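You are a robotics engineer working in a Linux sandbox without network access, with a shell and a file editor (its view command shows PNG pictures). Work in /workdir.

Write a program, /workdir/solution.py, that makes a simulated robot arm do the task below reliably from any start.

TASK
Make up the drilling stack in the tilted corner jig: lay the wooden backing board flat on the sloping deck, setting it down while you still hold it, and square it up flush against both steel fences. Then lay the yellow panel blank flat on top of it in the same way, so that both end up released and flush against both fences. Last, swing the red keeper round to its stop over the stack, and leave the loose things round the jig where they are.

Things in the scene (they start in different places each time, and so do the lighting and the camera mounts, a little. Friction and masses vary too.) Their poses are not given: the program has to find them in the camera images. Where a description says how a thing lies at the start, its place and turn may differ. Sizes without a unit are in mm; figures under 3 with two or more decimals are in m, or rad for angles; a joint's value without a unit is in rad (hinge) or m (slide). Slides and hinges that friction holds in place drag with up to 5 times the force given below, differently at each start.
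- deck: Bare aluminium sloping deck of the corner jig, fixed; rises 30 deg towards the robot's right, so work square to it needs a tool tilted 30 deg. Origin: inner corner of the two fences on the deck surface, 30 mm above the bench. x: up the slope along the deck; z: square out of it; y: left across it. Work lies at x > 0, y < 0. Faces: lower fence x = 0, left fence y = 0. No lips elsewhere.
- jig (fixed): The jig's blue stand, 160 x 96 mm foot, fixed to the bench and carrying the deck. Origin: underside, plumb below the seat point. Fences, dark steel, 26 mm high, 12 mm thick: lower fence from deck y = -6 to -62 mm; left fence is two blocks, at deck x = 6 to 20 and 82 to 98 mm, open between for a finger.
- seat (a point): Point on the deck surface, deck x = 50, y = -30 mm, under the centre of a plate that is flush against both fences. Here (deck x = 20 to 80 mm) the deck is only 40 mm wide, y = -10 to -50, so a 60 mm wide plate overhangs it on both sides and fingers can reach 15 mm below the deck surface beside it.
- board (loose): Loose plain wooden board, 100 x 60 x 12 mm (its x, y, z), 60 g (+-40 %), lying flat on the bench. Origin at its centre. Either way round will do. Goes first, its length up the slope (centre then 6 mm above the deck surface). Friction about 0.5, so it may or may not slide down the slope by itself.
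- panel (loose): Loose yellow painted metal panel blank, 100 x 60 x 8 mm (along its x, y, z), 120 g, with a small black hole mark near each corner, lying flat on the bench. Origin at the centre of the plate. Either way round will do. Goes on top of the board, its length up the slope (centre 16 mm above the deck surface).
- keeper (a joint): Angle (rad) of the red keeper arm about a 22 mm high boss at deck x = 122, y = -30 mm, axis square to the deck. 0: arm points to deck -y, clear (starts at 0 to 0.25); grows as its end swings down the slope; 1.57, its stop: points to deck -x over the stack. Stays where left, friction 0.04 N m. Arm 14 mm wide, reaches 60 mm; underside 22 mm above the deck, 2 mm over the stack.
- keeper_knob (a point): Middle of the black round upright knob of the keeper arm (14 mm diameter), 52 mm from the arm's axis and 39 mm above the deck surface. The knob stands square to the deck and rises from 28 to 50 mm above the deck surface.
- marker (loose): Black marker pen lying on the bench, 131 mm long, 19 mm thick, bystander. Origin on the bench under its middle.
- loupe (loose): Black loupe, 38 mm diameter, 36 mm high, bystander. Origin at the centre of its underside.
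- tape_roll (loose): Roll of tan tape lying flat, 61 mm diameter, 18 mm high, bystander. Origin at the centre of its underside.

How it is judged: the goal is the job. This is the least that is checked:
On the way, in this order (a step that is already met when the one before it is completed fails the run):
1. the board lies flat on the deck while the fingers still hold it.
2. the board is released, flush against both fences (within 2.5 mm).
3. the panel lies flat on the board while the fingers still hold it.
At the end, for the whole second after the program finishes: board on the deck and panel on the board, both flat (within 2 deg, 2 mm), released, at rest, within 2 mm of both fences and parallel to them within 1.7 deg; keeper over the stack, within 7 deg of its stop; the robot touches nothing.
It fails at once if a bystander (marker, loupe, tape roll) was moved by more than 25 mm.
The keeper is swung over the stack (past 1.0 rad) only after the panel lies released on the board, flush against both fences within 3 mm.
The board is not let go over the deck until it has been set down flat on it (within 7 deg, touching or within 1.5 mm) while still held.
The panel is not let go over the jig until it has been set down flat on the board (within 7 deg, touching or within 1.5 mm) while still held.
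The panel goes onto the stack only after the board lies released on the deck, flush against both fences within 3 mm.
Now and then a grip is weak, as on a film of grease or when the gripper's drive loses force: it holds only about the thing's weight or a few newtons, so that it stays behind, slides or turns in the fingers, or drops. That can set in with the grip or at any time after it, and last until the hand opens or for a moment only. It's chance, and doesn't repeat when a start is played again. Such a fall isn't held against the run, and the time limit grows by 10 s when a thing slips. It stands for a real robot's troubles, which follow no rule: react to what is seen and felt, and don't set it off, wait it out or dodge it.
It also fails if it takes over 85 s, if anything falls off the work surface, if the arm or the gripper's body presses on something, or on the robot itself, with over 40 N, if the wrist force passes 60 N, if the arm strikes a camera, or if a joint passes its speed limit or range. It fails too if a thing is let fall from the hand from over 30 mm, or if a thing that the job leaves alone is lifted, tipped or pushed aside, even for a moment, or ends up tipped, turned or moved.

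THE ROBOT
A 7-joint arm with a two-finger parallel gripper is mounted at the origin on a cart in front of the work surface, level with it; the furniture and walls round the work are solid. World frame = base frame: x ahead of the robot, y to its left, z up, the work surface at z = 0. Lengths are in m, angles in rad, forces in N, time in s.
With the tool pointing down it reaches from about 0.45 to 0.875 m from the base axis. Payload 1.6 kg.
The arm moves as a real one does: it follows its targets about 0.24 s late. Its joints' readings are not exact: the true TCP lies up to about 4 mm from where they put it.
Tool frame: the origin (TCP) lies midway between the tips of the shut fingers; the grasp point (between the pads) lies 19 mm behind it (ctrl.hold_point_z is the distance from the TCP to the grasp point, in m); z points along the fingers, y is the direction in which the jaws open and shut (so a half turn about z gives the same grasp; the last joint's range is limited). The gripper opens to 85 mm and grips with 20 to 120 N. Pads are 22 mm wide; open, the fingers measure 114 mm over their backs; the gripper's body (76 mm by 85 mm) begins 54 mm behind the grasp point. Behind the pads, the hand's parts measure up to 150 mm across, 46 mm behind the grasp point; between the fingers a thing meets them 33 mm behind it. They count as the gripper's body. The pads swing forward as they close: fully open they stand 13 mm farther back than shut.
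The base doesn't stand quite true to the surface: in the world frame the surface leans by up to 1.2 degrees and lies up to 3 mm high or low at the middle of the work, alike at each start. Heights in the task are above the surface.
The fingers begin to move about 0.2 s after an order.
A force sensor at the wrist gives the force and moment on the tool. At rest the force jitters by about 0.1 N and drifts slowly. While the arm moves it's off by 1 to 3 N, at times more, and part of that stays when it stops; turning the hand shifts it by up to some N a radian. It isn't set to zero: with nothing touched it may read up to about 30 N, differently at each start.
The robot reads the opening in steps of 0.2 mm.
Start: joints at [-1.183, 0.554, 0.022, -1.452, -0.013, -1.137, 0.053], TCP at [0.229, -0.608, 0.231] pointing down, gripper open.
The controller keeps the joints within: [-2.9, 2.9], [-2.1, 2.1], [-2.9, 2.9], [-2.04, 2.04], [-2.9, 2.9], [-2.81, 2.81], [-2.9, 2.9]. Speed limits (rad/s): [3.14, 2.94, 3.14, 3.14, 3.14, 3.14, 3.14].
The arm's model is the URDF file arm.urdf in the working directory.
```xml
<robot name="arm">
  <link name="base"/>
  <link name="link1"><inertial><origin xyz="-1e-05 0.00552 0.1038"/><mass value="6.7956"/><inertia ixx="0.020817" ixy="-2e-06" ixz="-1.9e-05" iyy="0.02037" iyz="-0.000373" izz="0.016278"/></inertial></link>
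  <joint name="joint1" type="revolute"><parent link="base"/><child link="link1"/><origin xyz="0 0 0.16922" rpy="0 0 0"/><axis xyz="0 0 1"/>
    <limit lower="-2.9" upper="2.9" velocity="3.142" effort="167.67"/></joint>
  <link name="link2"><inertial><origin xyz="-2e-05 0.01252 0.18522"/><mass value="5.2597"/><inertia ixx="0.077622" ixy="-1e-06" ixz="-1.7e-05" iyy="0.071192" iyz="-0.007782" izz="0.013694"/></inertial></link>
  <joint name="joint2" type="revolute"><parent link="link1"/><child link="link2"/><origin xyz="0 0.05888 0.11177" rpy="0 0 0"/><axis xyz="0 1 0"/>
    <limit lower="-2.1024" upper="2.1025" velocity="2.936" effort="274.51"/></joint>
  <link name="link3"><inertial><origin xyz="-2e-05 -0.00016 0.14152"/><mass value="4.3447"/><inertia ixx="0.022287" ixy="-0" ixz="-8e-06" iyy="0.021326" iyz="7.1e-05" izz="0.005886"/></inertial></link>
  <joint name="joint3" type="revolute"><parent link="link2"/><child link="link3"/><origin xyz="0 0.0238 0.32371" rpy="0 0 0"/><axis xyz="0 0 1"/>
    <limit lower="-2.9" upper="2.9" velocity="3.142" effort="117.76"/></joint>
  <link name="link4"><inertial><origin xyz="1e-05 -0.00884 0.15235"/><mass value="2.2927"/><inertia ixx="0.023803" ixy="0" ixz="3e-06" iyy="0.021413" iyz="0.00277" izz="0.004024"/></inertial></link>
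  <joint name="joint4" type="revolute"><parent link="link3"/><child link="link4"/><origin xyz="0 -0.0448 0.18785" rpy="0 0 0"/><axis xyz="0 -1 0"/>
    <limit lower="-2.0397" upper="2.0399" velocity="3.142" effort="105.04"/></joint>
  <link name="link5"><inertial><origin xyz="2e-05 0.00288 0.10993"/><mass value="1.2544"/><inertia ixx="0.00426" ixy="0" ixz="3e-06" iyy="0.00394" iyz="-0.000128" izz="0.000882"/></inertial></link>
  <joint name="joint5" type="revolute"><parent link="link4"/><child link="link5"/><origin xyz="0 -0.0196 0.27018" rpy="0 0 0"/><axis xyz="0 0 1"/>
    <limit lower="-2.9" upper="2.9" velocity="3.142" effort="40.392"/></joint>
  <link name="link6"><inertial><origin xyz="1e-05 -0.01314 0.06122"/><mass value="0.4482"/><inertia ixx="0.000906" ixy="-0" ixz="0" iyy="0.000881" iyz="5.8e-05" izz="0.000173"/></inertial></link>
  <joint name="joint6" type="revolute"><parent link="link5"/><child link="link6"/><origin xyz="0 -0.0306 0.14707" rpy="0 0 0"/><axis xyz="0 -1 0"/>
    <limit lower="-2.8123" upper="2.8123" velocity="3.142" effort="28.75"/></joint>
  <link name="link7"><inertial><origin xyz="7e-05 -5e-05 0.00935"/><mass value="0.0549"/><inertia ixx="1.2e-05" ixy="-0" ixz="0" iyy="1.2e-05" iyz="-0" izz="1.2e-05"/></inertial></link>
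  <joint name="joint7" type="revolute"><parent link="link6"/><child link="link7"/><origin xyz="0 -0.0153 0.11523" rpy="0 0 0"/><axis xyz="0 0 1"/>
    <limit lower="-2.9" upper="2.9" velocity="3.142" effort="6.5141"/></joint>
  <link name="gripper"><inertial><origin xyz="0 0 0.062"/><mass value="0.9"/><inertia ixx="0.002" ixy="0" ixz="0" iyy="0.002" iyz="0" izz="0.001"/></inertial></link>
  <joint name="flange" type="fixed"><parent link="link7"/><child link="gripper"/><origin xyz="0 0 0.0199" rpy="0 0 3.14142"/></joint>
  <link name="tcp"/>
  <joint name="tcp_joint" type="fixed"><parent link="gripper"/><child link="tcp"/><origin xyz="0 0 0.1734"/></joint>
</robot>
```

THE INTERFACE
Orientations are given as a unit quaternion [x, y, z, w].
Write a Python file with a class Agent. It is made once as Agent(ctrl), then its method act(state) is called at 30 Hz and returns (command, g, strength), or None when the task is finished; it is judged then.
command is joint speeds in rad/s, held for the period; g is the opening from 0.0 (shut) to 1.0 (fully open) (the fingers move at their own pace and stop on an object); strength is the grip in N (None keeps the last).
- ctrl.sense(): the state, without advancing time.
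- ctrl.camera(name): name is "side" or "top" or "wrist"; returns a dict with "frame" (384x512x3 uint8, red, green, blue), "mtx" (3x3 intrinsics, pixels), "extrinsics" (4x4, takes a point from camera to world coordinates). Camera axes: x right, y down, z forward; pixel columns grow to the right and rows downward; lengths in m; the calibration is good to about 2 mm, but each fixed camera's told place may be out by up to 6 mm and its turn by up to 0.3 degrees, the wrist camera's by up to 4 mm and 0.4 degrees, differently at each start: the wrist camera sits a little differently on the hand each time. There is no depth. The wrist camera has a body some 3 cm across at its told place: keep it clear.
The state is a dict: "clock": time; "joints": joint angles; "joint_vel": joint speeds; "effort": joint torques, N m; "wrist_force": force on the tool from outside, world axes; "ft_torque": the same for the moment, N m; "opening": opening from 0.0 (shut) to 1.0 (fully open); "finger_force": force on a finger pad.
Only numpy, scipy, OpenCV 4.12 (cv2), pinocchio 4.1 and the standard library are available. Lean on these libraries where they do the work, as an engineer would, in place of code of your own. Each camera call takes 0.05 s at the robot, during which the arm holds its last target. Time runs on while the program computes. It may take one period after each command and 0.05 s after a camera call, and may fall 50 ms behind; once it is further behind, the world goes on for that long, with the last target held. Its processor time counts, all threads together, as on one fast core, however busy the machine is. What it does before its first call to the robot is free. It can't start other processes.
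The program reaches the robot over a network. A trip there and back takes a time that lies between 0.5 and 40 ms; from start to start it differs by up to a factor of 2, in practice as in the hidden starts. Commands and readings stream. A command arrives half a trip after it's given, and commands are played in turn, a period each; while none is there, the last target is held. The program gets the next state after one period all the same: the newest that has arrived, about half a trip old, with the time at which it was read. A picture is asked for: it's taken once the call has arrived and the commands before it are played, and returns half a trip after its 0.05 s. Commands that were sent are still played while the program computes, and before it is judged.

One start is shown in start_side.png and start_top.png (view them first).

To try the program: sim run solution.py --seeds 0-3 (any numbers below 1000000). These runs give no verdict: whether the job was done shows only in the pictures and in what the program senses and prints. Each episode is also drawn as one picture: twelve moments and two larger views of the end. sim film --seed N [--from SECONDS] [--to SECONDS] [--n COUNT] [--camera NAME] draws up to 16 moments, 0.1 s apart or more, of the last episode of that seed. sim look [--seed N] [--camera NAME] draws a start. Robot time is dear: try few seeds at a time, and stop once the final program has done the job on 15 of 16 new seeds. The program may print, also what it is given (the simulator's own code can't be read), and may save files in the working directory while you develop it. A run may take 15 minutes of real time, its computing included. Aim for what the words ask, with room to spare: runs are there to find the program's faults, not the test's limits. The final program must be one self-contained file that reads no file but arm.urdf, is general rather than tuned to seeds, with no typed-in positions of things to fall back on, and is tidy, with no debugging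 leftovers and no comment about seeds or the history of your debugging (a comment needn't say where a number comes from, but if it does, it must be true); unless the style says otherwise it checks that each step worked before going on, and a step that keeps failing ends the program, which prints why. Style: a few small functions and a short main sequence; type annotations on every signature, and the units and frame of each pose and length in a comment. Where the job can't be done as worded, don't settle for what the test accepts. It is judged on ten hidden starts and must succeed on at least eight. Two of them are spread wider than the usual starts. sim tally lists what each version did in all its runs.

View /workdir/start_side.png

View /workdir/start_top.png

```bash
cd /workdir; ls -la; sim --help; cat arm.urdf | head -5; nproc; python3 --version
```

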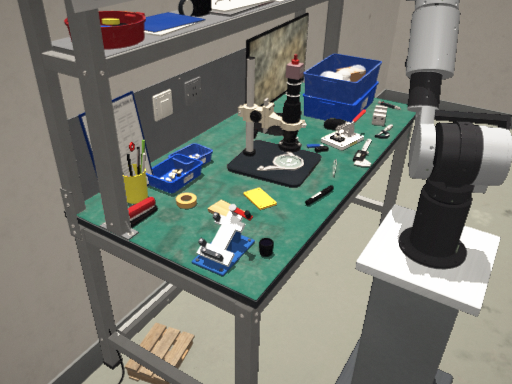

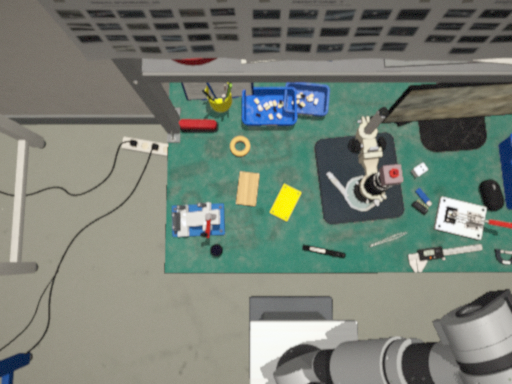

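```text
total 592
drwxr-xr-x  3 agent agent   4096 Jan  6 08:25 .
drwxr-xr-x 23 root  root    4096 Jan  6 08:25 ..
-rw-r--r--  1 agent agent   3477 Jan  1  1970 arm.urdf
drwxr-xr-x  2 agent agent   4096 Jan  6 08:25 pics
-rw-r--r--  1 agent agent 287862 Jan  1  1970 start_side.png
-rw-r--r--  1 agent agent 295563 Jan  1  1970 start_top.png
usage: sim [-h] {run,look,film,tally} ...

positional arguments:
  {run,look,film,tally}

options:
  -h, --help            show this help message and exit
<robot name="arm">
  <link name="base"/>
  <link name="link1"><inertial><origin xyz="-1e-05 0.00552 0.1038"/><mass value="6.7956"/><inertia ixx="0.020817" ixy="-2e-06" ixz="-1.9e-05" iyy="0.02037" iyz="-0.000373" izz="0.016278"/></inertial></link>
  <joint name="joint1" type="revolute"><parent link="base"/><child link="link1"/><origin xyz="0 0 0.16922" rpy="0 0 0"/><axis xyz="0 0 1"/>
    <limit lower="-2.9" upper="2.9" velocity="3.142" effort="167.67"/></joint>
4
Python 3.13.15
```

```bash
cd /workdir; for c in run look film tally; do sim $c --help; done; ls pics; sim tally; for s in 1 2 3; do sim look --seed $s; done; sim look --seed 1 --camera wrist
```

```text
usage: sim run [-h] [--seeds SEEDS] [--film] program

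positional arguments:
  program

options:
  -h, --help     show this help message and exit
  --seeds SEEDS
  --film
usage: sim look [-h] [--seed SEED] [--camera CAMERA]

options:
  -h, --help       show this help message and exit
  --seed SEED
  --camera CAMERA
usage: sim film [-h] [--seed SEED] [--from START] [--to STOP] [--n N]
                [--camera CAMERA]

options:
  -h, --help       show this help message and exit
  --seed SEED
  --from START
  --to STOP
  --n N
  --camera CAMERA
usage: sim tally [-h] [program]

positional arguments:
  program

options:
  -h, --help  show this help message and exit
no runs yet
picture: /workdir/pics/look_1.png
picture: /workdir/pics/look_2.png
picture: /workdir/pics/look_3.png
picture: /workdir/pics/look_4.png
```

View /workdir/pics/look_1.png

View /workdir/pics/look_2.png

View /workdir/pics/look_3.png

View /workdir/pics/look_4.png

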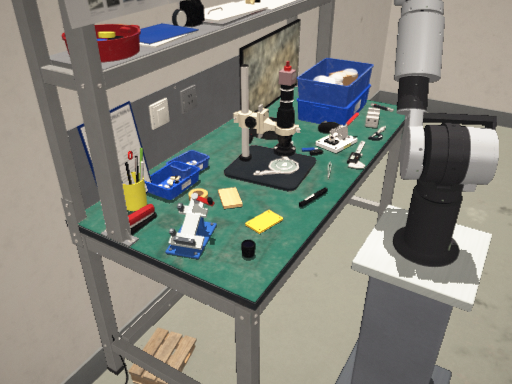

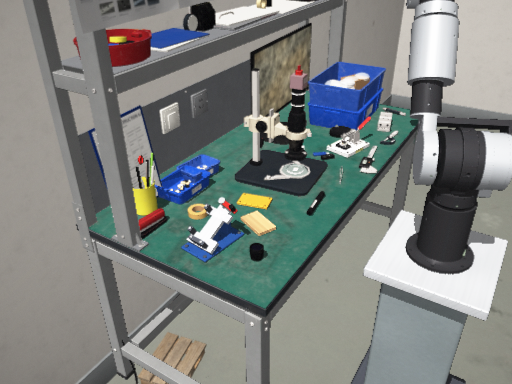

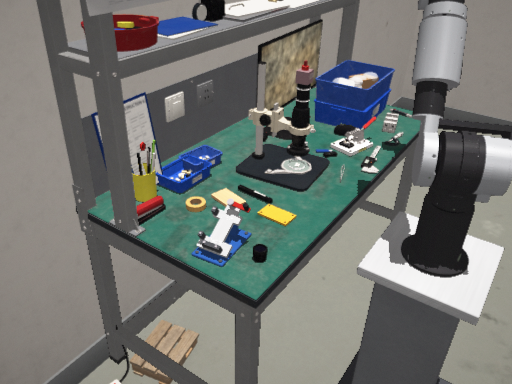

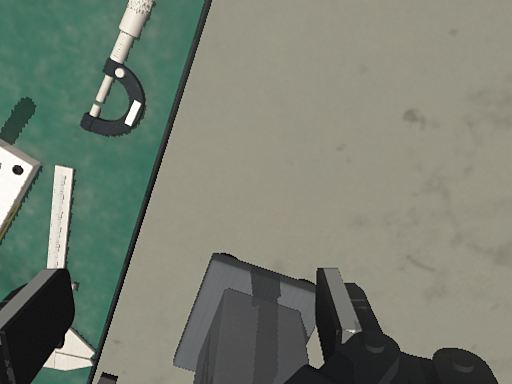

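```bash
cd /workdir; mkdir -p dev data; for s in 1 2 3 4 5 6 7 8 9 10 11 12; do p=$(sim look --seed $s --camera top | awk '{print $2}'); cp $p data/top_$s.png; done
python3 -c "
import cv2,numpy as np
ims=[cv2.resize(cv2.imread(f'data/top_{s}.png')[70:290,140:420],None,fx=1.7,fy=1.7,interpolation=cv2.INTER_CUBIC) for s in range(1,13)]
cv2.imwrite('data/m.png',np.vstack([np.hstack(ims[i*4:i*4+4]) for i in range(3)]))"
cat > dev/p0.py <<'E'
import numpy as np, pickle
class Agent:
    def __init__(s,ctrl):
        s.c=ctrl
        print([a for a in dir(ctrl) if not a.startswith('_')], ctrl.hold_point_z)
        d={n:ctrl.camera(n) for n in ('side','top','wrist')}
        d['s']=ctrl.sense()
        np.set_printoptions(precision=4,suppress=True)
        for n in ('side','top','wrist'): print(n,d[n]['mtx'],d[n]['extrinsics'],d[n].keys())
        print(d['s'])
        pickle.dump(d,open('data/p0.pkl','wb'))
    def act(s,st): return None
E
sim run dev/p0.py --seeds 0
```

View /workdir/data/m.png

```text
seed 0: ran (1.49 s)
  peaks (forces smoothed over 0.04 s; joint_speed as a share of its limit): {'wrist_N': 0.02, 'joint_speed': 0.0}
  printed:
    ['IKError', 'camera', 'hold_point_z', 'sense'] 0.0187
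    side [[460.9945   0.     247.2675]
     [  0.     460.9945 190.3103]
     [  0.       0.       1.    ]] [[-0.8436 -0.2583  0.4708 -0.1323]
     [-0.5366  0.438  -0.7212  1.0874]
     [-0.0199 -0.861  -0.5082  0.774 ]
     [ 0.      0.      0.      1.    ]] dict_keys(['frame', 'mtx', 'extrinsics'])
    top [[465.9198   0.     261.5269]
     [  0.     465.9198 191.1909]
     [  0.       0.       1.    ]] [[ 0.0026 -0.9908  0.1356  0.3366]
     [-1.     -0.0023  0.0025  0.1519]
     [-0.0022 -0.1356 -0.9908  1.4018]
     [ 0.      0.      0.      1.    ]] dict_keys(['frame', 'mtx', 'extrinsics'])
    wrist [[415.3278   0.     258.7401]
     [  0.     415.3278 188.1336]
     [  0.       0.       1.    ]] [[-0.9363 -0.3352 -0.1049  0.2371]
     [-0.3513  0.8935  0.2797 -0.6864]
     [-0.      0.2987 -0.9543  0.3734]
     [ 0.      0.      0.      1.    ]] dict_keys(['frame', 'mtx', 'extrinsics'])
    {'clock': 0.1833, 'joints': array([-1.1828,  0.5537,  0.0225, -1.4515, -0.0129, -1.1366,  0.0528]), 'joint_vel': array([-0.0008, -0.002 ,  0.0003, -0.    , -0.    , -0.0013, -0.0003]), 'effort': array([ -0.2666, -45.8346,  -1.7371,  14.2669,  -0.5463,  -0.0129,
             0.0061]), 'wrist_force': array([ 2.8313,  5.2832, -8.656 ]), 'ft_torque': array([ 0.1707, -0.0085,  0.0514]), 'finger_force': 0.0, 'opening': 1.0005386416861828}
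1 run
```

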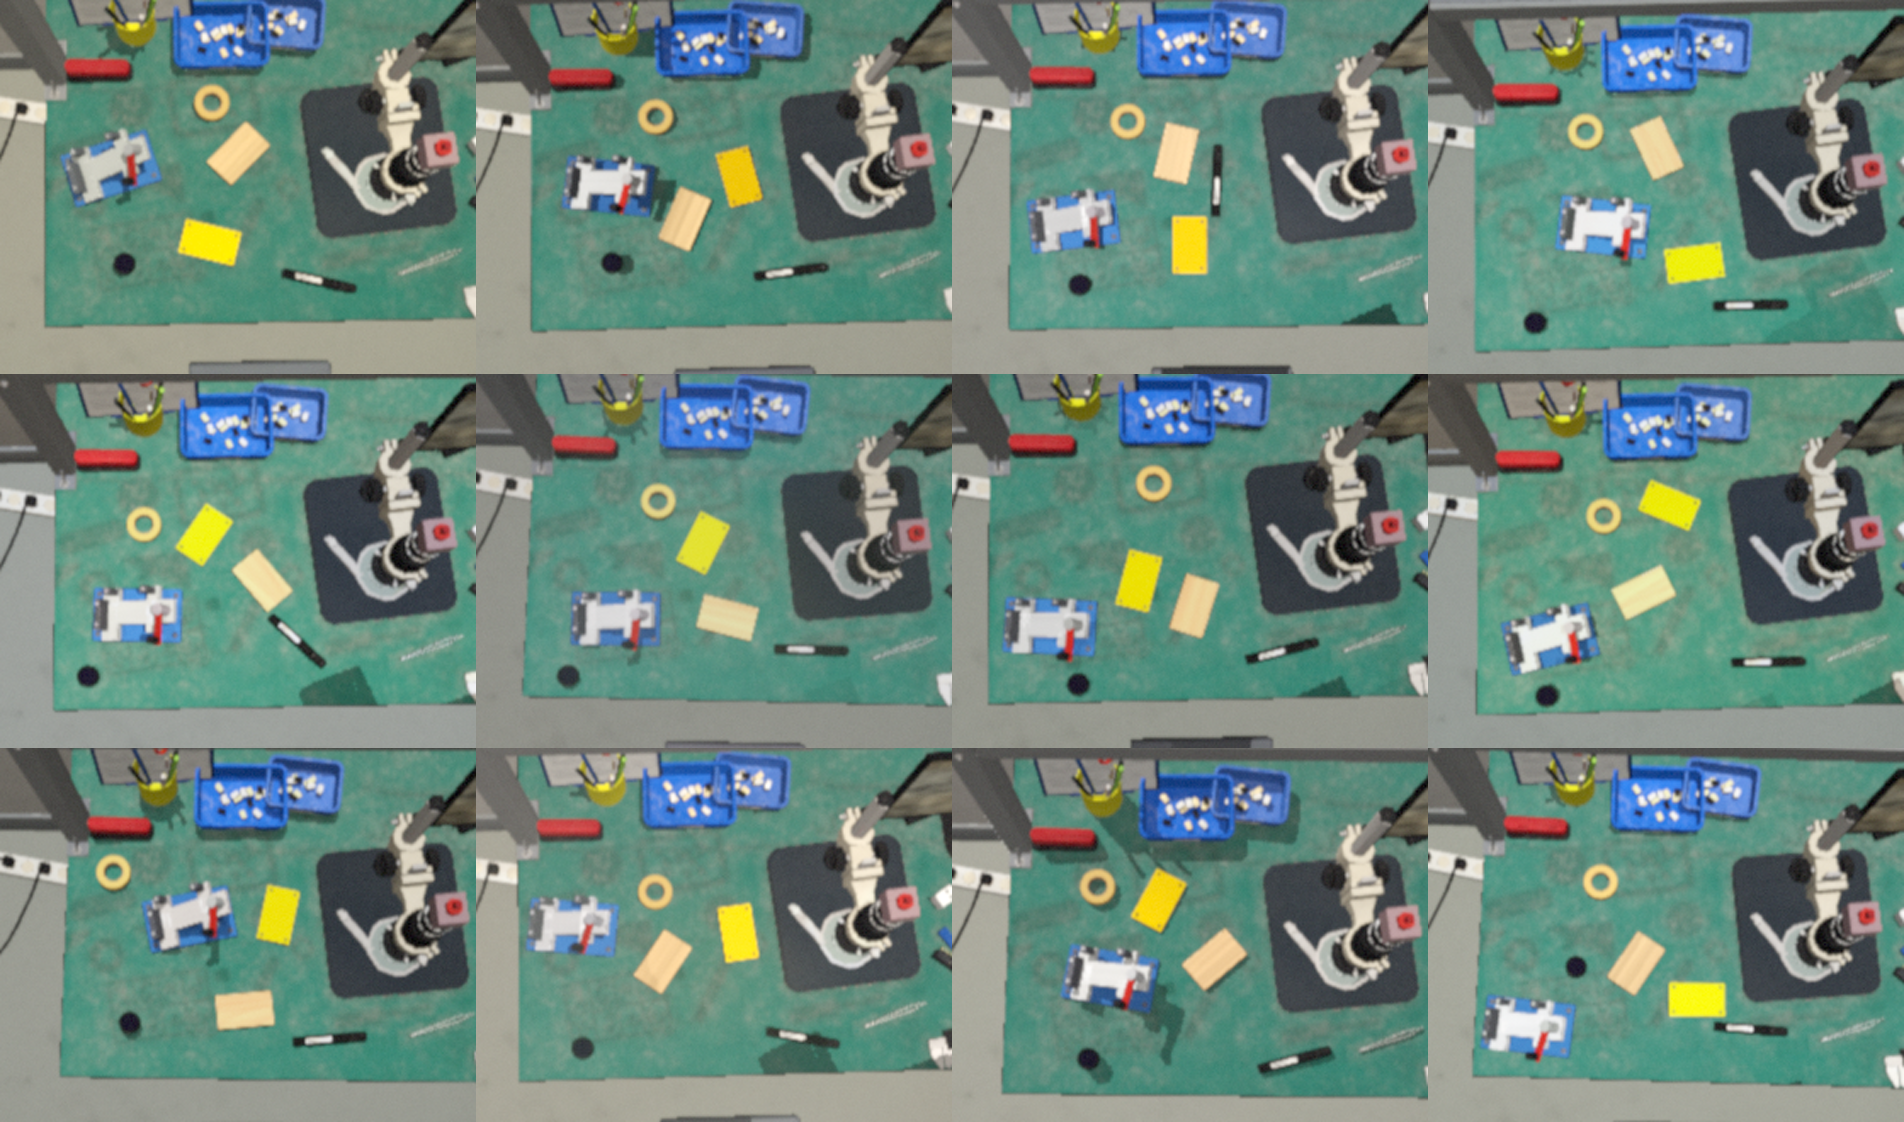

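```bash
cd /workdir; cat > dev/g.py <<'E'
import numpy as np,pickle,cv2,pinocchio as pin
np.set_printoptions(precision=4,suppress=True)
d=pickle.load(open('data/p0.pkl','rb'))
def ray(c,uv):
    T=c['extrinsics'];r=T[:3,:3]@np.linalg.solve(c['mtx'],[*uv,1]);return T[:3,3],r/np.linalg.norm(r)
def tri(a,b):
    A=np.zeros((3,3));y=np.zeros(3)
    for o,r in (ray(d['side'],a),ray(d['top'],b)):
        P=np.eye(3)-np.outer(r,r);A+=P;y+=P@o
    return np.linalg.solve(A,y)
def pl(c,uv,z=0):
    o,r=ray(d[c],uv);return o+r*(z-o[2])/r[2]
print('microscope top',tri((296,57),(394,173)))
print('column top',tri((249,58),(384,112)))
print('post foot',pl('top',(172,135)),pl('side',(120,230)))
print('shelf corner',tri((95,72),(142,75)))
print('pens',tri((130,146),(207,88)))
print('bench corner',pl('top',(165,272)),pl('side',(250,305)))
print('jig',pl('top',(198,220)),'board',pl('top',(248,188)),'panel',pl('top',(286,202)),'bins',pl('top',(268,126),.04),'mbase',pl('top',(316,140)),pl('top',(322,220)))
m=pin.buildModelFromUrdf('arm.urdf');da=m.createData()
pin.framesForwardKinematics(m,da,d['s']['joints']);T=da.oMf[m.getFrameId('tcp')].homogeneous
print(T);print(np.linalg.inv(T)@d['wrist']['extrinsics'])
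cv2.imwrite('data/m.png',np.vstack([cv2.resize(d['side']['frame'][150:300,130:330,::-1],None,fx=5,fy=5,interpolation=cv2.INTER_CUBIC),cv2.resize(d['top']['frame'][130:280,150:350,::-1],None,fx=5,fy=5,interpolation=cv2.INTER_CUBIC)]))
E
python3 dev/g.py
```

View /workdir/data/m.png

```text
microscope top [ 0.499  -0.1345  0.4198]
column top [ 0.6454 -0.1194  0.4027]
post foot [0.7031 0.4324 0.    ] [0.7821 0.369  0.    ]
shelf corner [0.7083 0.4053 0.4816]
pens [0.7642 0.2965 0.2436]
bench corner [0.2858 0.4412 0.    ] [0.2979 0.4281 0.    ]
jig [0.4405 0.3465 0.    ] board [0.5382 0.1965 0.    ] panel [0.4957 0.0812 0.    ] bins [0.721  0.1363 0.04  ] mbase [ 0.6882 -0.0121  0.    ] [ 0.4414 -0.0269  0.    ]
[[ 0.3522 -0.9359  0.0001  0.2289]
 [-0.9359 -0.3522  0.0001 -0.6084]
 [-0.0001 -0.0001 -1.      0.2313]
 [ 0.      0.      0.      1.    ]]
[[-0.001  -0.9544 -0.2987  0.0759]
 [ 1.     -0.001  -0.0002  0.0199]
 [-0.0001 -0.2987  0.9544 -0.1422]
 [ 0.      0.      0.      1.    ]]
```

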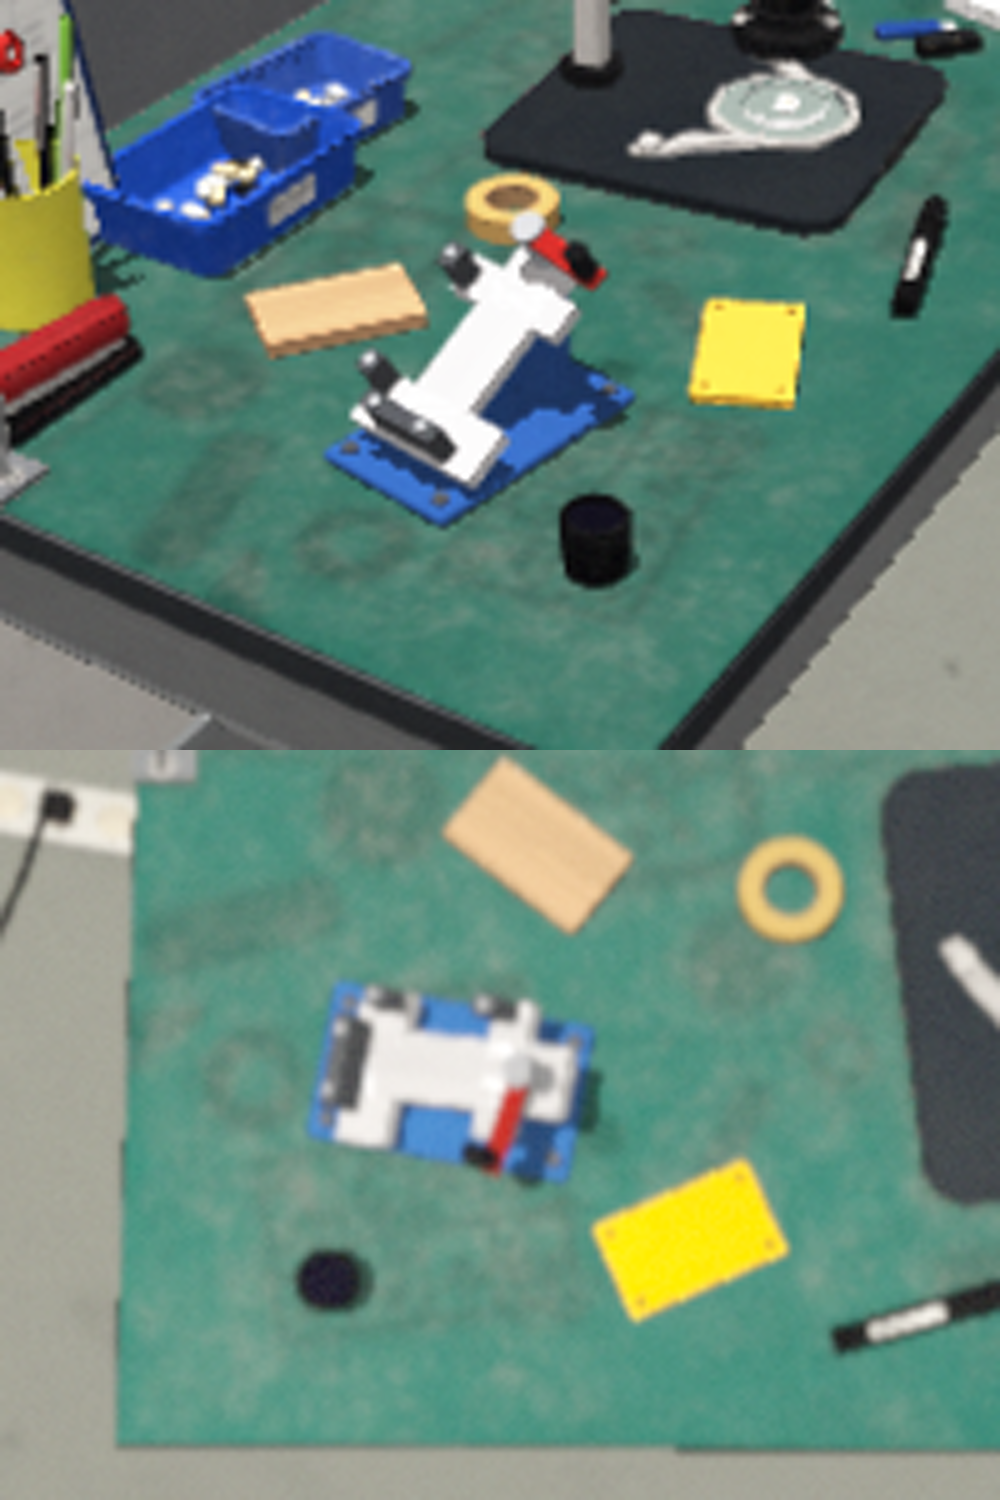

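```bash
cd /workdir; python3 -c "
import pickle,cv2,numpy as np
d=pickle.load(open('data/p0.pkl','rb'))
cv2.imwrite('data/m.png',cv2.resize(d['side']['frame'][:,:,::-1],None,fx=3,fy=3,interpolation=cv2.INTER_CUBIC))
cv2.imwrite('data/m2.png',cv2.resize(d['top']['frame'][:,:,::-1],None,fx=3,fy=3,interpolation=cv2.INTER_CUBIC))"
```

View /workdir/data/m.png

View /workdir/data/m2.png

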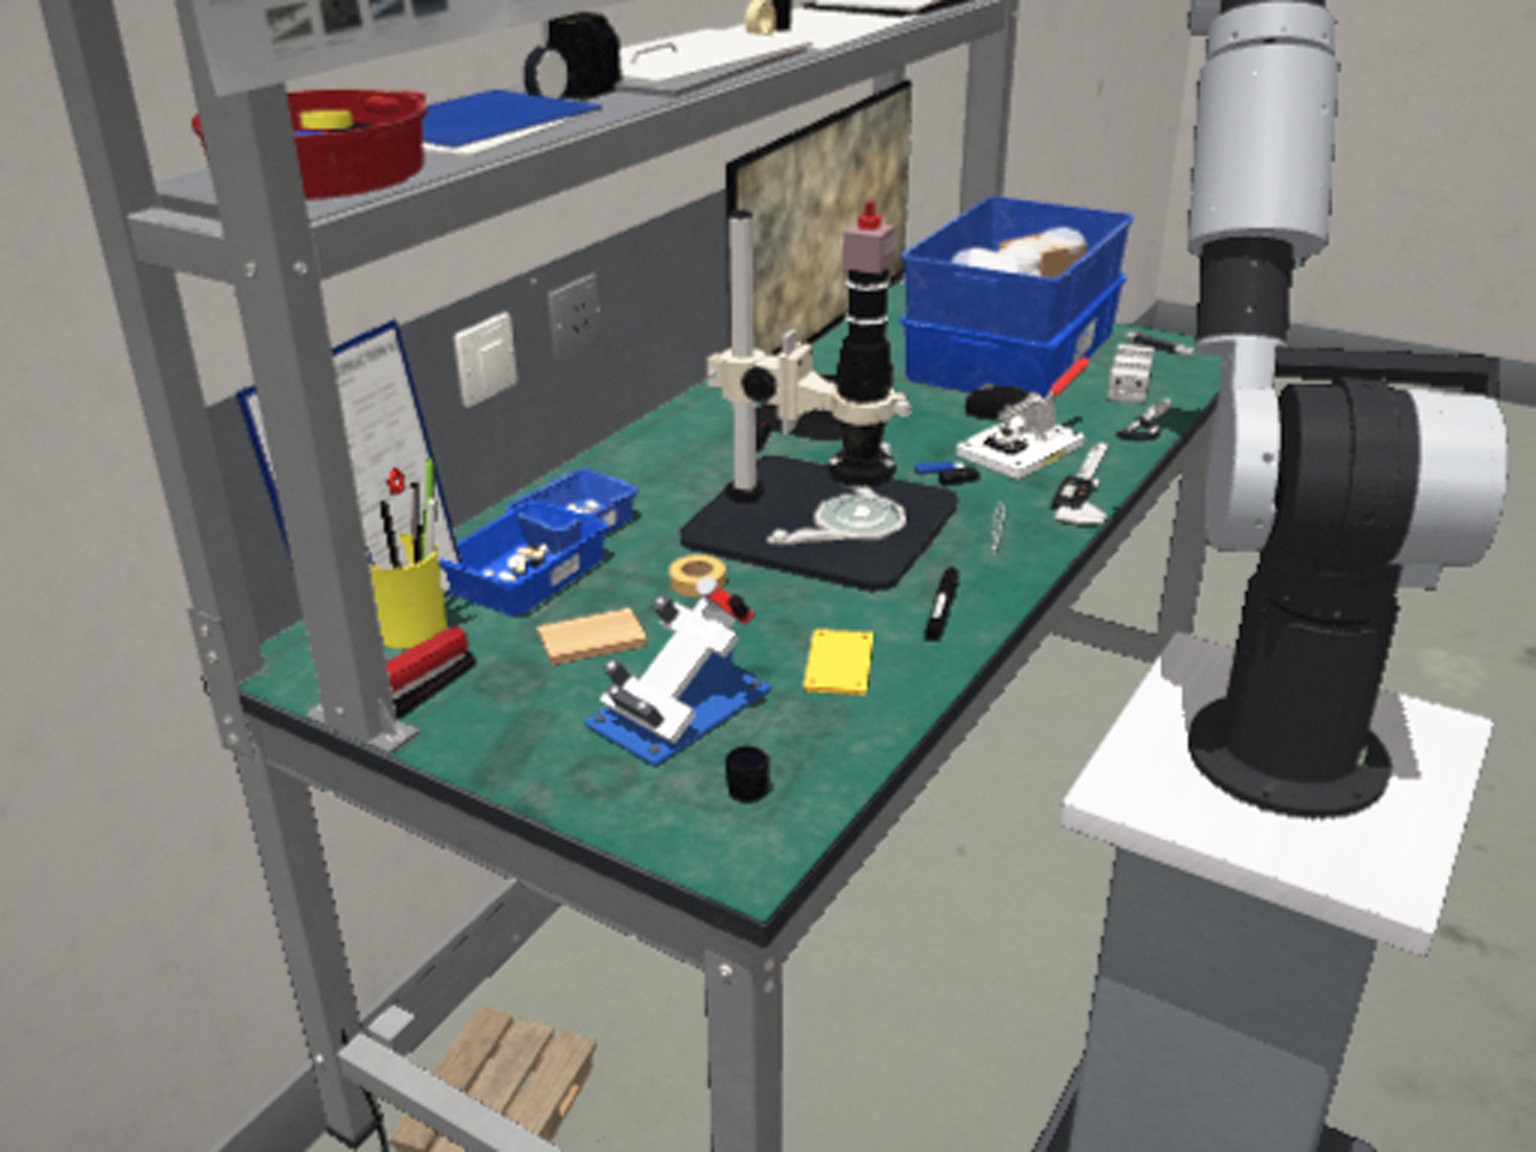

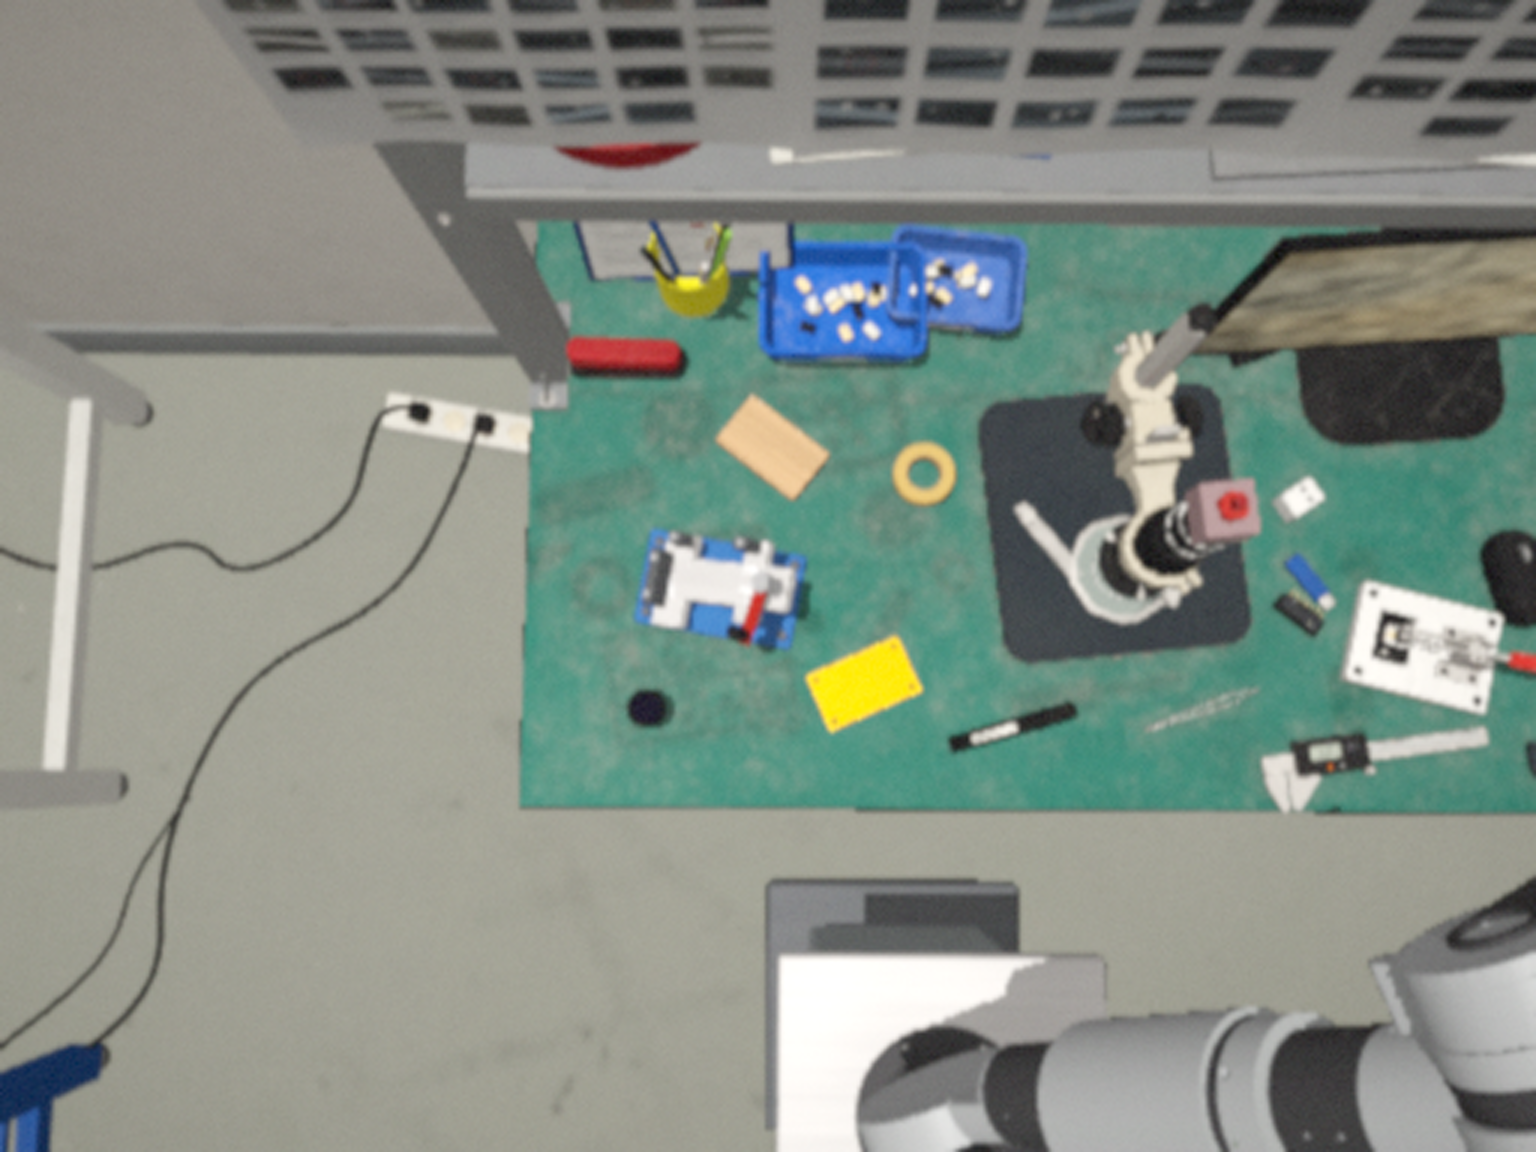

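```bash
cd /workdir; cat >> dev/g.py <<'E'
print('----')
f=lambda a:(np.array(a)+.5)/3-.5
print('micro',tri(f((870,205)),f((1236,503))),'col',tri(f((740,215)),f((1203,318))))
print('shelf',tri(f((313,230)),f((468,193))), 'post foot',pl('side',f((378,735))),pl('top',f((545,380))))
print('bin',tri(f((520,590)),f((765,357))), 'pen',tri(f((430,462)),f((727,228))))
for n,p in dict(jig=(722,590),board=(772,445),panel=(865,683),mb=(985,410),mb2=(1010,655),corner=(521,806)).items():print(n,pl('top',f(p)))
E
python3 dev/g.py | sed -n '/----/,$p'
```

```text
----
micro [ 0.5314 -0.1838  0.3702] col [ 0.6848 -0.1731  0.3414]
shelf [0.7313 0.3749 0.464 ] post foot [0.7165 0.4113 0.    ] [0.7307 0.4043 0.    ]
bin [0.7459 0.1754 0.025 ] pen [0.8225 0.2064 0.1694]
jig [0.5127 0.2196 0.    ]
board [0.6626 0.1697 0.    ]
panel [0.4191 0.0756 0.    ]
mb [ 0.6999 -0.0493  0.    ]
mb2 [ 0.4476 -0.0701  0.    ]
corner [0.2966 0.4168 0.    ]
```

```bash
cd /workdir; cat > dev/r.py <<'E'
import numpy as np,pinocchio as pin
from scipy.optimize import minimize
np.set_printoptions(precision=3,suppress=True)
m=pin.buildModelFromUrdf('arm.urdf');da=m.createData();F=m.getFrameId('tcp')
def fk(q):
    pin.framesForwardKinematics(m,da,q);return da.oMf[F].homogeneous.copy()
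L=np.array([2.9,2.1,2.9,2.02,2.9,2.81,2.9])
for z in (0,.1,.2):
 for r in (.5,.48,.46,.44,.42,.40,.38):
  out=[]
  for s in (1,-1):
    q0=np.array([0,.6,.5*s,-1.9,0,-.6,0])
    c=lambda q:np.r_[fk(q)[:3,3]-[r,0,z],fk(q)[:2,2],fk(q)[1,0]]
    res=minimize(lambda q:q[2]**2+q[4]**2,q0,constraints={'type':'eq','fun':c},bounds=list(zip(-L,L)),method='SLSQP')
    fk(res.x)
    out.append((res.success,res.x,da.oMi[4].translation.copy()))
  print(z,r,*out[0],'|',*out[1])
E
python3 dev/r.py
```

```text
0 0.5 True [ 0.058  0.666 -0.003 -2.02   0.005 -0.455  0.051] [0.313 0.056 0.683] | True [ 0.058  0.666 -0.003 -2.02   0.005 -0.455  0.051] [0.313 0.056 0.683]
0 0.48 True [ 0.181  0.686 -0.167 -2.02   0.242 -0.454 -0.167] [0.306 0.095 0.681] | True [ 0.181  0.686 -0.167 -2.02   0.242 -0.454 -0.167] [0.306 0.095 0.681]
0 0.46 True [ 0.303  0.722 -0.336 -2.02   0.493 -0.478 -0.399] [0.3   0.136 0.675] | True [ 0.303  0.722 -0.336 -2.02   0.493 -0.478 -0.399] [0.3   0.136 0.675]
0 0.44 True [ 0.432  0.785 -0.529 -2.02   0.764 -0.542 -0.647] [0.295 0.185 0.659] | True [ 0.432  0.785 -0.529 -2.02   0.764 -0.542 -0.647] [0.295 0.185 0.659]
0 0.42 True [ 0.586  0.914 -0.787 -2.02   1.07  -0.694 -0.916] [0.293 0.256 0.618] | True [ 0.586  0.914 -0.787 -2.02   1.07  -0.694 -0.916] [0.293 0.256 0.618]
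0 0.4 False [ 0.781  1.533 -1.436 -2.02   1.593 -1.434 -1.26 ] [0.308 0.413 0.345] | False [ 0.784  1.532 -1.436 -2.02   1.594 -1.433 -1.26 ] [0.307 0.414 0.345]
0 0.38 False [ 1.091  1.552 -1.423 -2.02   1.635 -1.451 -1.468] [0.168 0.488 0.335] | False [ 0.693  1.439 -1.457 -2.02   1.539 -1.32  -1.293] [0.336 0.38  0.393]
0.1 0.5 True [ 0.055  0.484  0.    -1.981 -0.    -0.677  0.055] [0.235 0.051 0.734] | True [ 0.055  0.484  0.    -1.981 -0.    -0.677  0.055] [0.235 0.051 0.734]
0.1 0.48 True [ 0.095  0.467 -0.049 -2.02   0.036 -0.656  0.024] [0.224 0.059 0.739] | True [ 0.095  0.467 -0.049 -2.02   0.036 -0.656  0.024] [0.224 0.059 0.739]
0.1 0.46 True [ 0.258  0.491 -0.257 -2.02   0.198 -0.654 -0.127] [0.214 0.097 0.737] | True [ 0.258  0.491 -0.257 -2.02   0.198 -0.654 -0.127] [0.214 0.097 0.737]
0.1 0.44 True [ 0.42   0.537 -0.47  -2.02   0.382 -0.67  -0.296] [0.205 0.139 0.731] | True [ 0.42   0.537 -0.47  -2.02   0.382 -0.67  -0.296] [0.205 0.139 0.731]
0.1 0.42 True [ 0.581  0.616 -0.7   -2.02   0.601 -0.719 -0.498] [0.201 0.19  0.715] | True [ 0.581  0.616 -0.7   -2.02   0.601 -0.719 -0.498] [0.201 0.19  0.715]
0.1 0.4 True [ 0.738  0.776 -0.983 -2.02   0.887 -0.851 -0.763] [0.206 0.266 0.672] | True [ 0.738  0.776 -0.983 -2.02   0.887 -0.851 -0.763] [0.206 0.266 0.672]
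0.1 0.38 False [ 0.837  1.29  -1.521 -2.02   1.371 -1.398 -1.194] [0.261 0.41  0.466] | False [ 0.805  1.302 -1.523 -2.02   1.368 -1.391 -1.209] [0.276 0.403 0.46 ]
0.2 0.5 True [ 0.055  0.337  0.    -1.892 -0.    -0.913  0.055] [0.167 0.047 0.764] | True [ 0.055  0.337 -0.    -1.892  0.    -0.913  0.055] [0.167 0.047 0.764]
0.2 0.48 True [ 0.058  0.304 -0.    -1.941 -0.    -0.896  0.058] [0.151 0.047 0.769] | True [ 0.058  0.304  0.    -1.941 -0.    -0.896  0.058] [0.151 0.047 0.769]
0.2 0.46 True [ 0.06   0.271  0.    -1.989 -0.    -0.882  0.06 ] [0.135 0.046 0.774] | True [ 0.06   0.271 -0.    -1.989  0.    -0.882  0.06 ] [0.135 0.046 0.774]
0.2 0.44 True [ 0.128  0.252 -0.077 -2.02   0.025 -0.87   0.037] [0.119 0.054 0.777] | True [ 0.128  0.252 -0.077 -2.02   0.025 -0.87   0.037] [0.119 0.054 0.777]
0.2 0.42 True [ 0.336  0.272 -0.317 -2.02   0.11  -0.865 -0.042] [0.104 0.079 0.777] | True [ 0.336  0.272 -0.317 -2.02   0.11  -0.865 -0.042] [0.104 0.079 0.777]
0.2 0.4 True [ 0.551  0.313 -0.569 -2.02   0.219 -0.867 -0.138] [0.091 0.109 0.775] | True [ 0.551  0.313 -0.569 -2.02   0.219 -0.867 -0.138] [0.091 0.109 0.775]
0.2 0.38 True [ 0.766  0.393 -0.842 -2.02   0.377 -0.888 -0.281] [0.082 0.153 0.766] | True [ 0.766  0.393 -0.842 -2.02   0.377 -0.888 -0.281] [0.082 0.153 0.766]
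```

```bash
cd /workdir; cat > dev/lib.py <<'E'
import numpy as np, cv2, pinocchio as pin, pickle
from scipy.interpolate import CubicSpline
from scipy.spatial.transform import Rotation as Rot
np.set_printoptions(precision=4,suppress=True,linewidth=150)
DT=1/30
M=pin.buildModelFromUrdf('arm.urdf');D=M.createData();F=M.getFrameId('tcp')
LIM=np.array([2.9,2.1,2.9,2.04,2.9,2.81,2.9])
def pose(p=(0,0,0),r=(0,0,0)):
    T=np.eye(4);T[:3,:3]=pin.exp3(np.array(r,float));T[:3,3]=p;return T
def fk(q):
    pin.framesForwardKinematics(M,D,q);return D.oMf[F].homogeneous
FREE=[0,1,3,4,5,6]
def ik(T,q):
    q=q.copy();w=T[:3,3]-.3085*T[:3,2]-[0,0,.281]
    q[2]=-np.clip(9*(.53-np.linalg.norm(w)),0,.95)
    for i in range(40):
        e=pin.log6(np.linalg.inv(fk(q))@T).vector
        if np.abs(e).max()<1e-6:break
        J=pin.computeFrameJacobian(M,D,q,F)[:,FREE]
        d=np.linalg.solve(J,e);q[FREE]+=d/max(1,np.abs(d).max()/.4)
    return q
def down(p,yaw): return pose(p,(0,0,yaw))@pose(r=(np.pi,0,0))
HOME=np.array([.4,.5,0,-1.8,0,-.85,0])
def solve(T):
    q=ik(T,HOME);q[6]=(q[6]+np.pi)%(2*np.pi)-np.pi;return q
def ortho(c,z,res=.002,x0=.28,y0=-.1,n=(.5,.55)):
    P=c['mtx']@np.linalg.inv(c['extrinsics'])[:3]
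    H=P@np.array([[res,0,x0],[0,res,y0],[0,0,z],[0,0,1]])
    return cv2.warpPerspective(c['frame'],H,(int(n[0]/res),int(n[1]/res)),flags=cv2.INTER_LINEAR|cv2.WARP_INVERSE_MAP)
def masks(im):
    h,s,v=[a.astype(int) for a in cv2.split(cv2.cvtColor(im,cv2.COLOR_RGB2HSV))]
    return dict(panel=(h>19)&(h<40)&(s>165)&(v>110),board=(h>8)&(h<33)&(s>45)&(s<150)&(v>130),
      blue=(h>98)&(h<125)&(s>110),red=((h<7)|(h>170))&(s>120)&(v>70),white=(s<50)&(v>150))
def rect(mask,size):
    best=None
    for c in cv2.findContours(mask.astype(np.uint8),cv2.RETR_EXTERNAL,cv2.CHAIN_APPROX_NONE)[0]:
        (u,v),(a,b),t=cv2.minAreaRect(c)
        if a<b:a,b,t=b,a,t+90
        e=abs(a*.002-size[0])+abs(b*.002-size[1])
        if best is None or e<best[0]:best=(e,.28+u*.002,-.1+v*.002,np.radians(t))
    return best
def rough(c):
    o={}
    for n,z in(('board',.012),('panel',.008)):o[n]=rect(masks(ortho(c,z))[n],(.1,.06))
    m=masks(ortho(c,.005));e,x,y,t=rect(cv2.morphologyEx(m['blue'].astype(np.uint8),cv2.MORPH_CLOSE,np.ones((21,21))),(.16,.096))
    if np.sin(t)>0:t-=np.pi
    o['jig']=(e,x,y,t);return o
class Base:
    def __init__(s,ctrl):
        s.c=ctrl;s.st=ctrl.sense();s.q=s.st['joints'].copy();s.g=1.;s.f=40;s.log=[];s.pics={};s.gen=s.main()
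    def act(s,st):
        s.st=st;s.log.append(dict(st,q=s.q.copy(),g=s.g))
        q=next(s.gen,None)
        if q is None:
            pickle.dump((s.log,s.pics),open(f'data/{s.name}.pkl','wb'));return None
        v=(q-s.q)/DT;s.q=q.copy();return v,s.g,s.f
    def wait(s,t):
        for i in range(round(t/DT)):yield s.q
    def play(s,qs,vmax=1.5,tmin=.5):
        qs=np.array([s.q,*qs]);assert (np.abs(qs)<LIM).all(),qs
        d=np.r_[0,np.cumsum(np.abs(np.diff(qs,axis=0)).max(1)+1e-9)];sp=CubicSpline(d/d[-1],qs,bc_type='natural')
        n=int(max(tmin,1.6*d[-1]/vmax)/DT)
        for i in range(1,n+1):yield sp(.5-.5*np.cos(np.pi*i/n))
    def line(s,T,v=.15):
        A=fk(s.q);qs=[];q=s.q
        for u in np.linspace(0,1,9)[1:]:
            q=ik(pin.SE3.Interpolate(pin.SE3(A),pin.SE3(T),u).homogeneous,q);qs.append(q)
        yield from s.play(qs,tmin=max(.4,1.6*np.linalg.norm(A[:3,3]-T[:3,3])/v))
    def snap(s,n,cam='wrist'):
        yield from s.wait(.6)
        c=s.c.camera(cam);c['st']=s.c.sense();s.pics[n]=c
    def enter(s,q):
        v=[solve(down((r*np.cos(a),r*np.sin(a),z),a)) for a,r,z in((-.8,.46,.42),(-.3,.42,.45),(.1,.44,.41))]
        yield from s.play(v+[q])
E
cat > dev/p1_body.py <<'E'
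class Agent(Base):
    name='p1'
    def main(s):
        s.pics['top']=s.c.camera('top');s.pics['side']=s.c.camera('side');o=rough(s.pics['top']);print(o)
        s.name='p1_%d'%(o['jig'][1]*1000)
        _,x,y,t=o['jig'];seat=pose((x,y,.055),(0,0,t))@pose(r=(0,-np.pi/6,0))
        flip=pose(r=(0,np.pi,0))
        yield from s.enter(solve(down((x,y,.22),t+np.pi)));yield from s.snap('j0')
        for n,p in(('j1',(0,0,.14)),('j2',(0.02,0,.07)),('j3',(.07,-.04,.10))):
            yield from s.play([solve(seat@pose(p)@flip)]);yield from s.snap(n)
        yield from s.play([solve(seat@pose((0,0,.1),(0,0,-np.pi/2))@flip)]);yield from s.snap('j4')
        yield from s.play([solve(down((x,y,.2),t+np.pi*.6))]);yield from s.snap('j5')
        for n in('panel','board'):
            _,x,y,t=o[n]
            q=min((solve(down((x,y,.17),t+k)) for k in(0,np.pi)),key=lambda q:abs(q[6]))
            yield from s.play([q]);T=fk(q)@pose((0,0,.11));yield from s.line(T);yield from s.snap(n)
            if n=='panel':yield from s.line(fk(q))
        yield from s.line(T@pose((0,0,.06)));yield from s.wait(.6);f0=s.st['wrist_force'];T=fk(s.q);print('descend',s.st['clock'])
        for i in range(100):
            T=T@pose((0,0,.008*DT));yield ik(T,s.q)
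            if s.st['wrist_force'][2]-f0[2]>3:break
        print('touch',s.st['clock'],T[:3,3],fk(s.st['joints'])[:3,3])
        yield from s.wait(.7);yield from s.line(T@pose((0,0,-.009)));yield from s.wait(.4)
        s.g=0;yield from s.wait(1.2);yield from s.snap('grip')
        yield from s.line(T@pose((0,0,-.04)));yield from s.snap('held')
        yield from s.line(T@pose((0,0,-.0095)),.05);yield from s.wait(.5);s.g=1;yield from s.wait(1)
        yield from s.line(T@pose((0,0,-.08)))
        for g in(.85,.5,.2,0):
            s.g=g;yield from s.wait(.4);yield from s.snap('g%g'%g)
E
cat dev/lib.py dev/p1_body.py > dev/p1.py
python3 - <<'E'
exec(open('dev/lib.py').read())
print(rough(pickle.load(open('data/p0.pkl','rb'))['top']))
for r in(.41,.42,.44,.46,.5,.55,.7):
  for z in(0,.1,.2):print(r,z,solve(down((r,0,z),0)))
flip=pose(r=(0,np.pi,0))
for x,y in((.38,.22),(.4,.33),(.58,.2),(.58,.34)):
  for t in(-2,-1.1):
    seat=pose((x,y,.055),(0,0,t))@pose(r=(0,-np.pi/6,0));print(x,y,t,solve(seat@flip),solve(seat@pose((0,0,.12))@flip))
E
```

```text
{'board': (0.007822784423828125, 0.657839111328125, 0.16934069824218748, np.float64(0.9048270232708064)), 'panel': (0.0022583236694335915, 0.4183903961181641, 0.07754109191894532, np.float64(1.9974238144651213)), 'jig': (0.056766448974609376, 0.5087837829589844, 0.19370272827148435, np.float64(-1.7359450712612172))}
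0.41 0 [ 0.6667  1.0292 -0.95   -2.0231  1.2317 -0.8317 -1.0461]
0.41 0.1 [ 0.6965  0.7309 -0.9057 -2.0077  0.8096 -0.8117 -0.6885]
0.41 0.2 [ 0.528   0.3254 -0.55   -2.      0.2198 -0.8735 -0.1406]
0.42 0 [ 0.6619  1.036  -0.95   -1.999   1.2203 -0.8407 -1.0265]
0.42 0.1 [ 0.6469  0.6865 -0.8197 -1.9979  0.7232 -0.7754 -0.6072]
0.42 0.2 [ 0.4594  0.3173 -0.4711 -1.991   0.1856 -0.8745 -0.111 ]
0.44 0 [ 0.5848  0.9404 -0.8023 -1.9697  1.0604 -0.7282 -0.8898]
0.44 0.1 [ 0.5358  0.616  -0.6471 -1.9819  0.5533 -0.7246 -0.4499]
0.44 0.2 [ 0.3217  0.3061 -0.312  -1.974   0.1204 -0.8789 -0.0535]
0.46 0 [ 0.4806  0.8487 -0.6226 -1.9523  0.8474 -0.6235 -0.7056]
0.46 0.1 [ 0.4133  0.5655 -0.4739 -1.9696  0.3912 -0.6963 -0.3016]
0.46 0.2 [ 0.1845  0.3013 -0.1514 -1.9582  0.0578 -0.8862  0.0035]
0.5 0 [ 0.2436  0.7337 -0.2632 -1.9411  0.3632 -0.5126 -0.2736]
0.5 0.1 [ 0.1506  0.5105 -0.126  -1.9504  0.097  -0.6864 -0.0344]
0.5 0.2 [ 0.0553  0.337  -0.     -1.892   0.     -0.9126  0.0554]
0.55 0 [ 0.0502  0.7159 -0.     -1.8883 -0.     -0.5374  0.0504]
0.55 0.1 [ 0.0502  0.5515 -0.     -1.8503  0.     -0.7398  0.0504]
0.55 0.2 [ 0.0502  0.4185 -0.     -1.7647  0.     -0.9583  0.0504]
0.7 0 [ 0.0395  0.8988 -0.     -1.4435  0.     -0.7993  0.0396]
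0.7 0.1 [ 0.0395  0.773  -0.     -1.4068 -0.     -0.9619  0.0396]
0.7 0.2 [ 0.0395  0.6742 -0.     -1.3218 -0.     -1.1456  0.0396]
0.38 0.22 -2 [ 0.7276  0.7163 -0.     -1.8512 -0.2311 -1.0718 -0.2513] [ 0.7668  0.6369 -0.     -1.646  -0.1885 -1.3554 -0.2874]
0.38 0.22 -1.1 [ 1.2749  0.7757 -0.4952 -2.0415 -0.243  -0.617  -0.9573] [ 1.0851  0.4714 -0.0942 -2.0081 -0.4871 -1.0001 -0.7099]
0.4 0.33 -2 [ 0.8328  0.8258 -0.     -1.5844 -0.1615 -1.2383 -0.2163] [ 0.8584  0.7829 -0.     -1.3516 -0.1404 -1.5138 -0.2386]
0.4 0.33 -1.1 [ 0.9911  0.7157 -0.     -1.8857 -0.5825 -0.9086 -0.6013] [ 1.0821  0.601  -0.     -1.7432 -0.463  -1.1597 -0.6933]
0.58 0.2 -2 [ 0.5209  0.9224 -0.     -1.3777 -0.3072 -1.2934 -0.4675] [ 0.5664  0.8918 -0.     -1.1446 -0.2755 -1.5569 -0.5075]
0.58 0.2 -1.1 [ 0.61    0.7615 -0.     -1.7886 -0.7417 -0.8228 -0.853 ] [ 0.7122  0.6283 -0.     -1.7026 -0.5998 -1.0355 -0.958 ]
0.58 0.34 -2 [ 0.6735  1.0512 -0.     -1.0795 -0.2283 -1.4888 -0.3935] [ 0.7053  1.0768 -0.     -0.7535 -0.2181 -1.7883 -0.4314]
0.58 0.34 -1.1 [ 0.7807  0.8771 -0.     -1.5081 -0.5939 -1.0178 -0.8756] [ 0.8631  0.7824 -0.     -1.3902 -0.512  -1.2316 -0.94  ]
```

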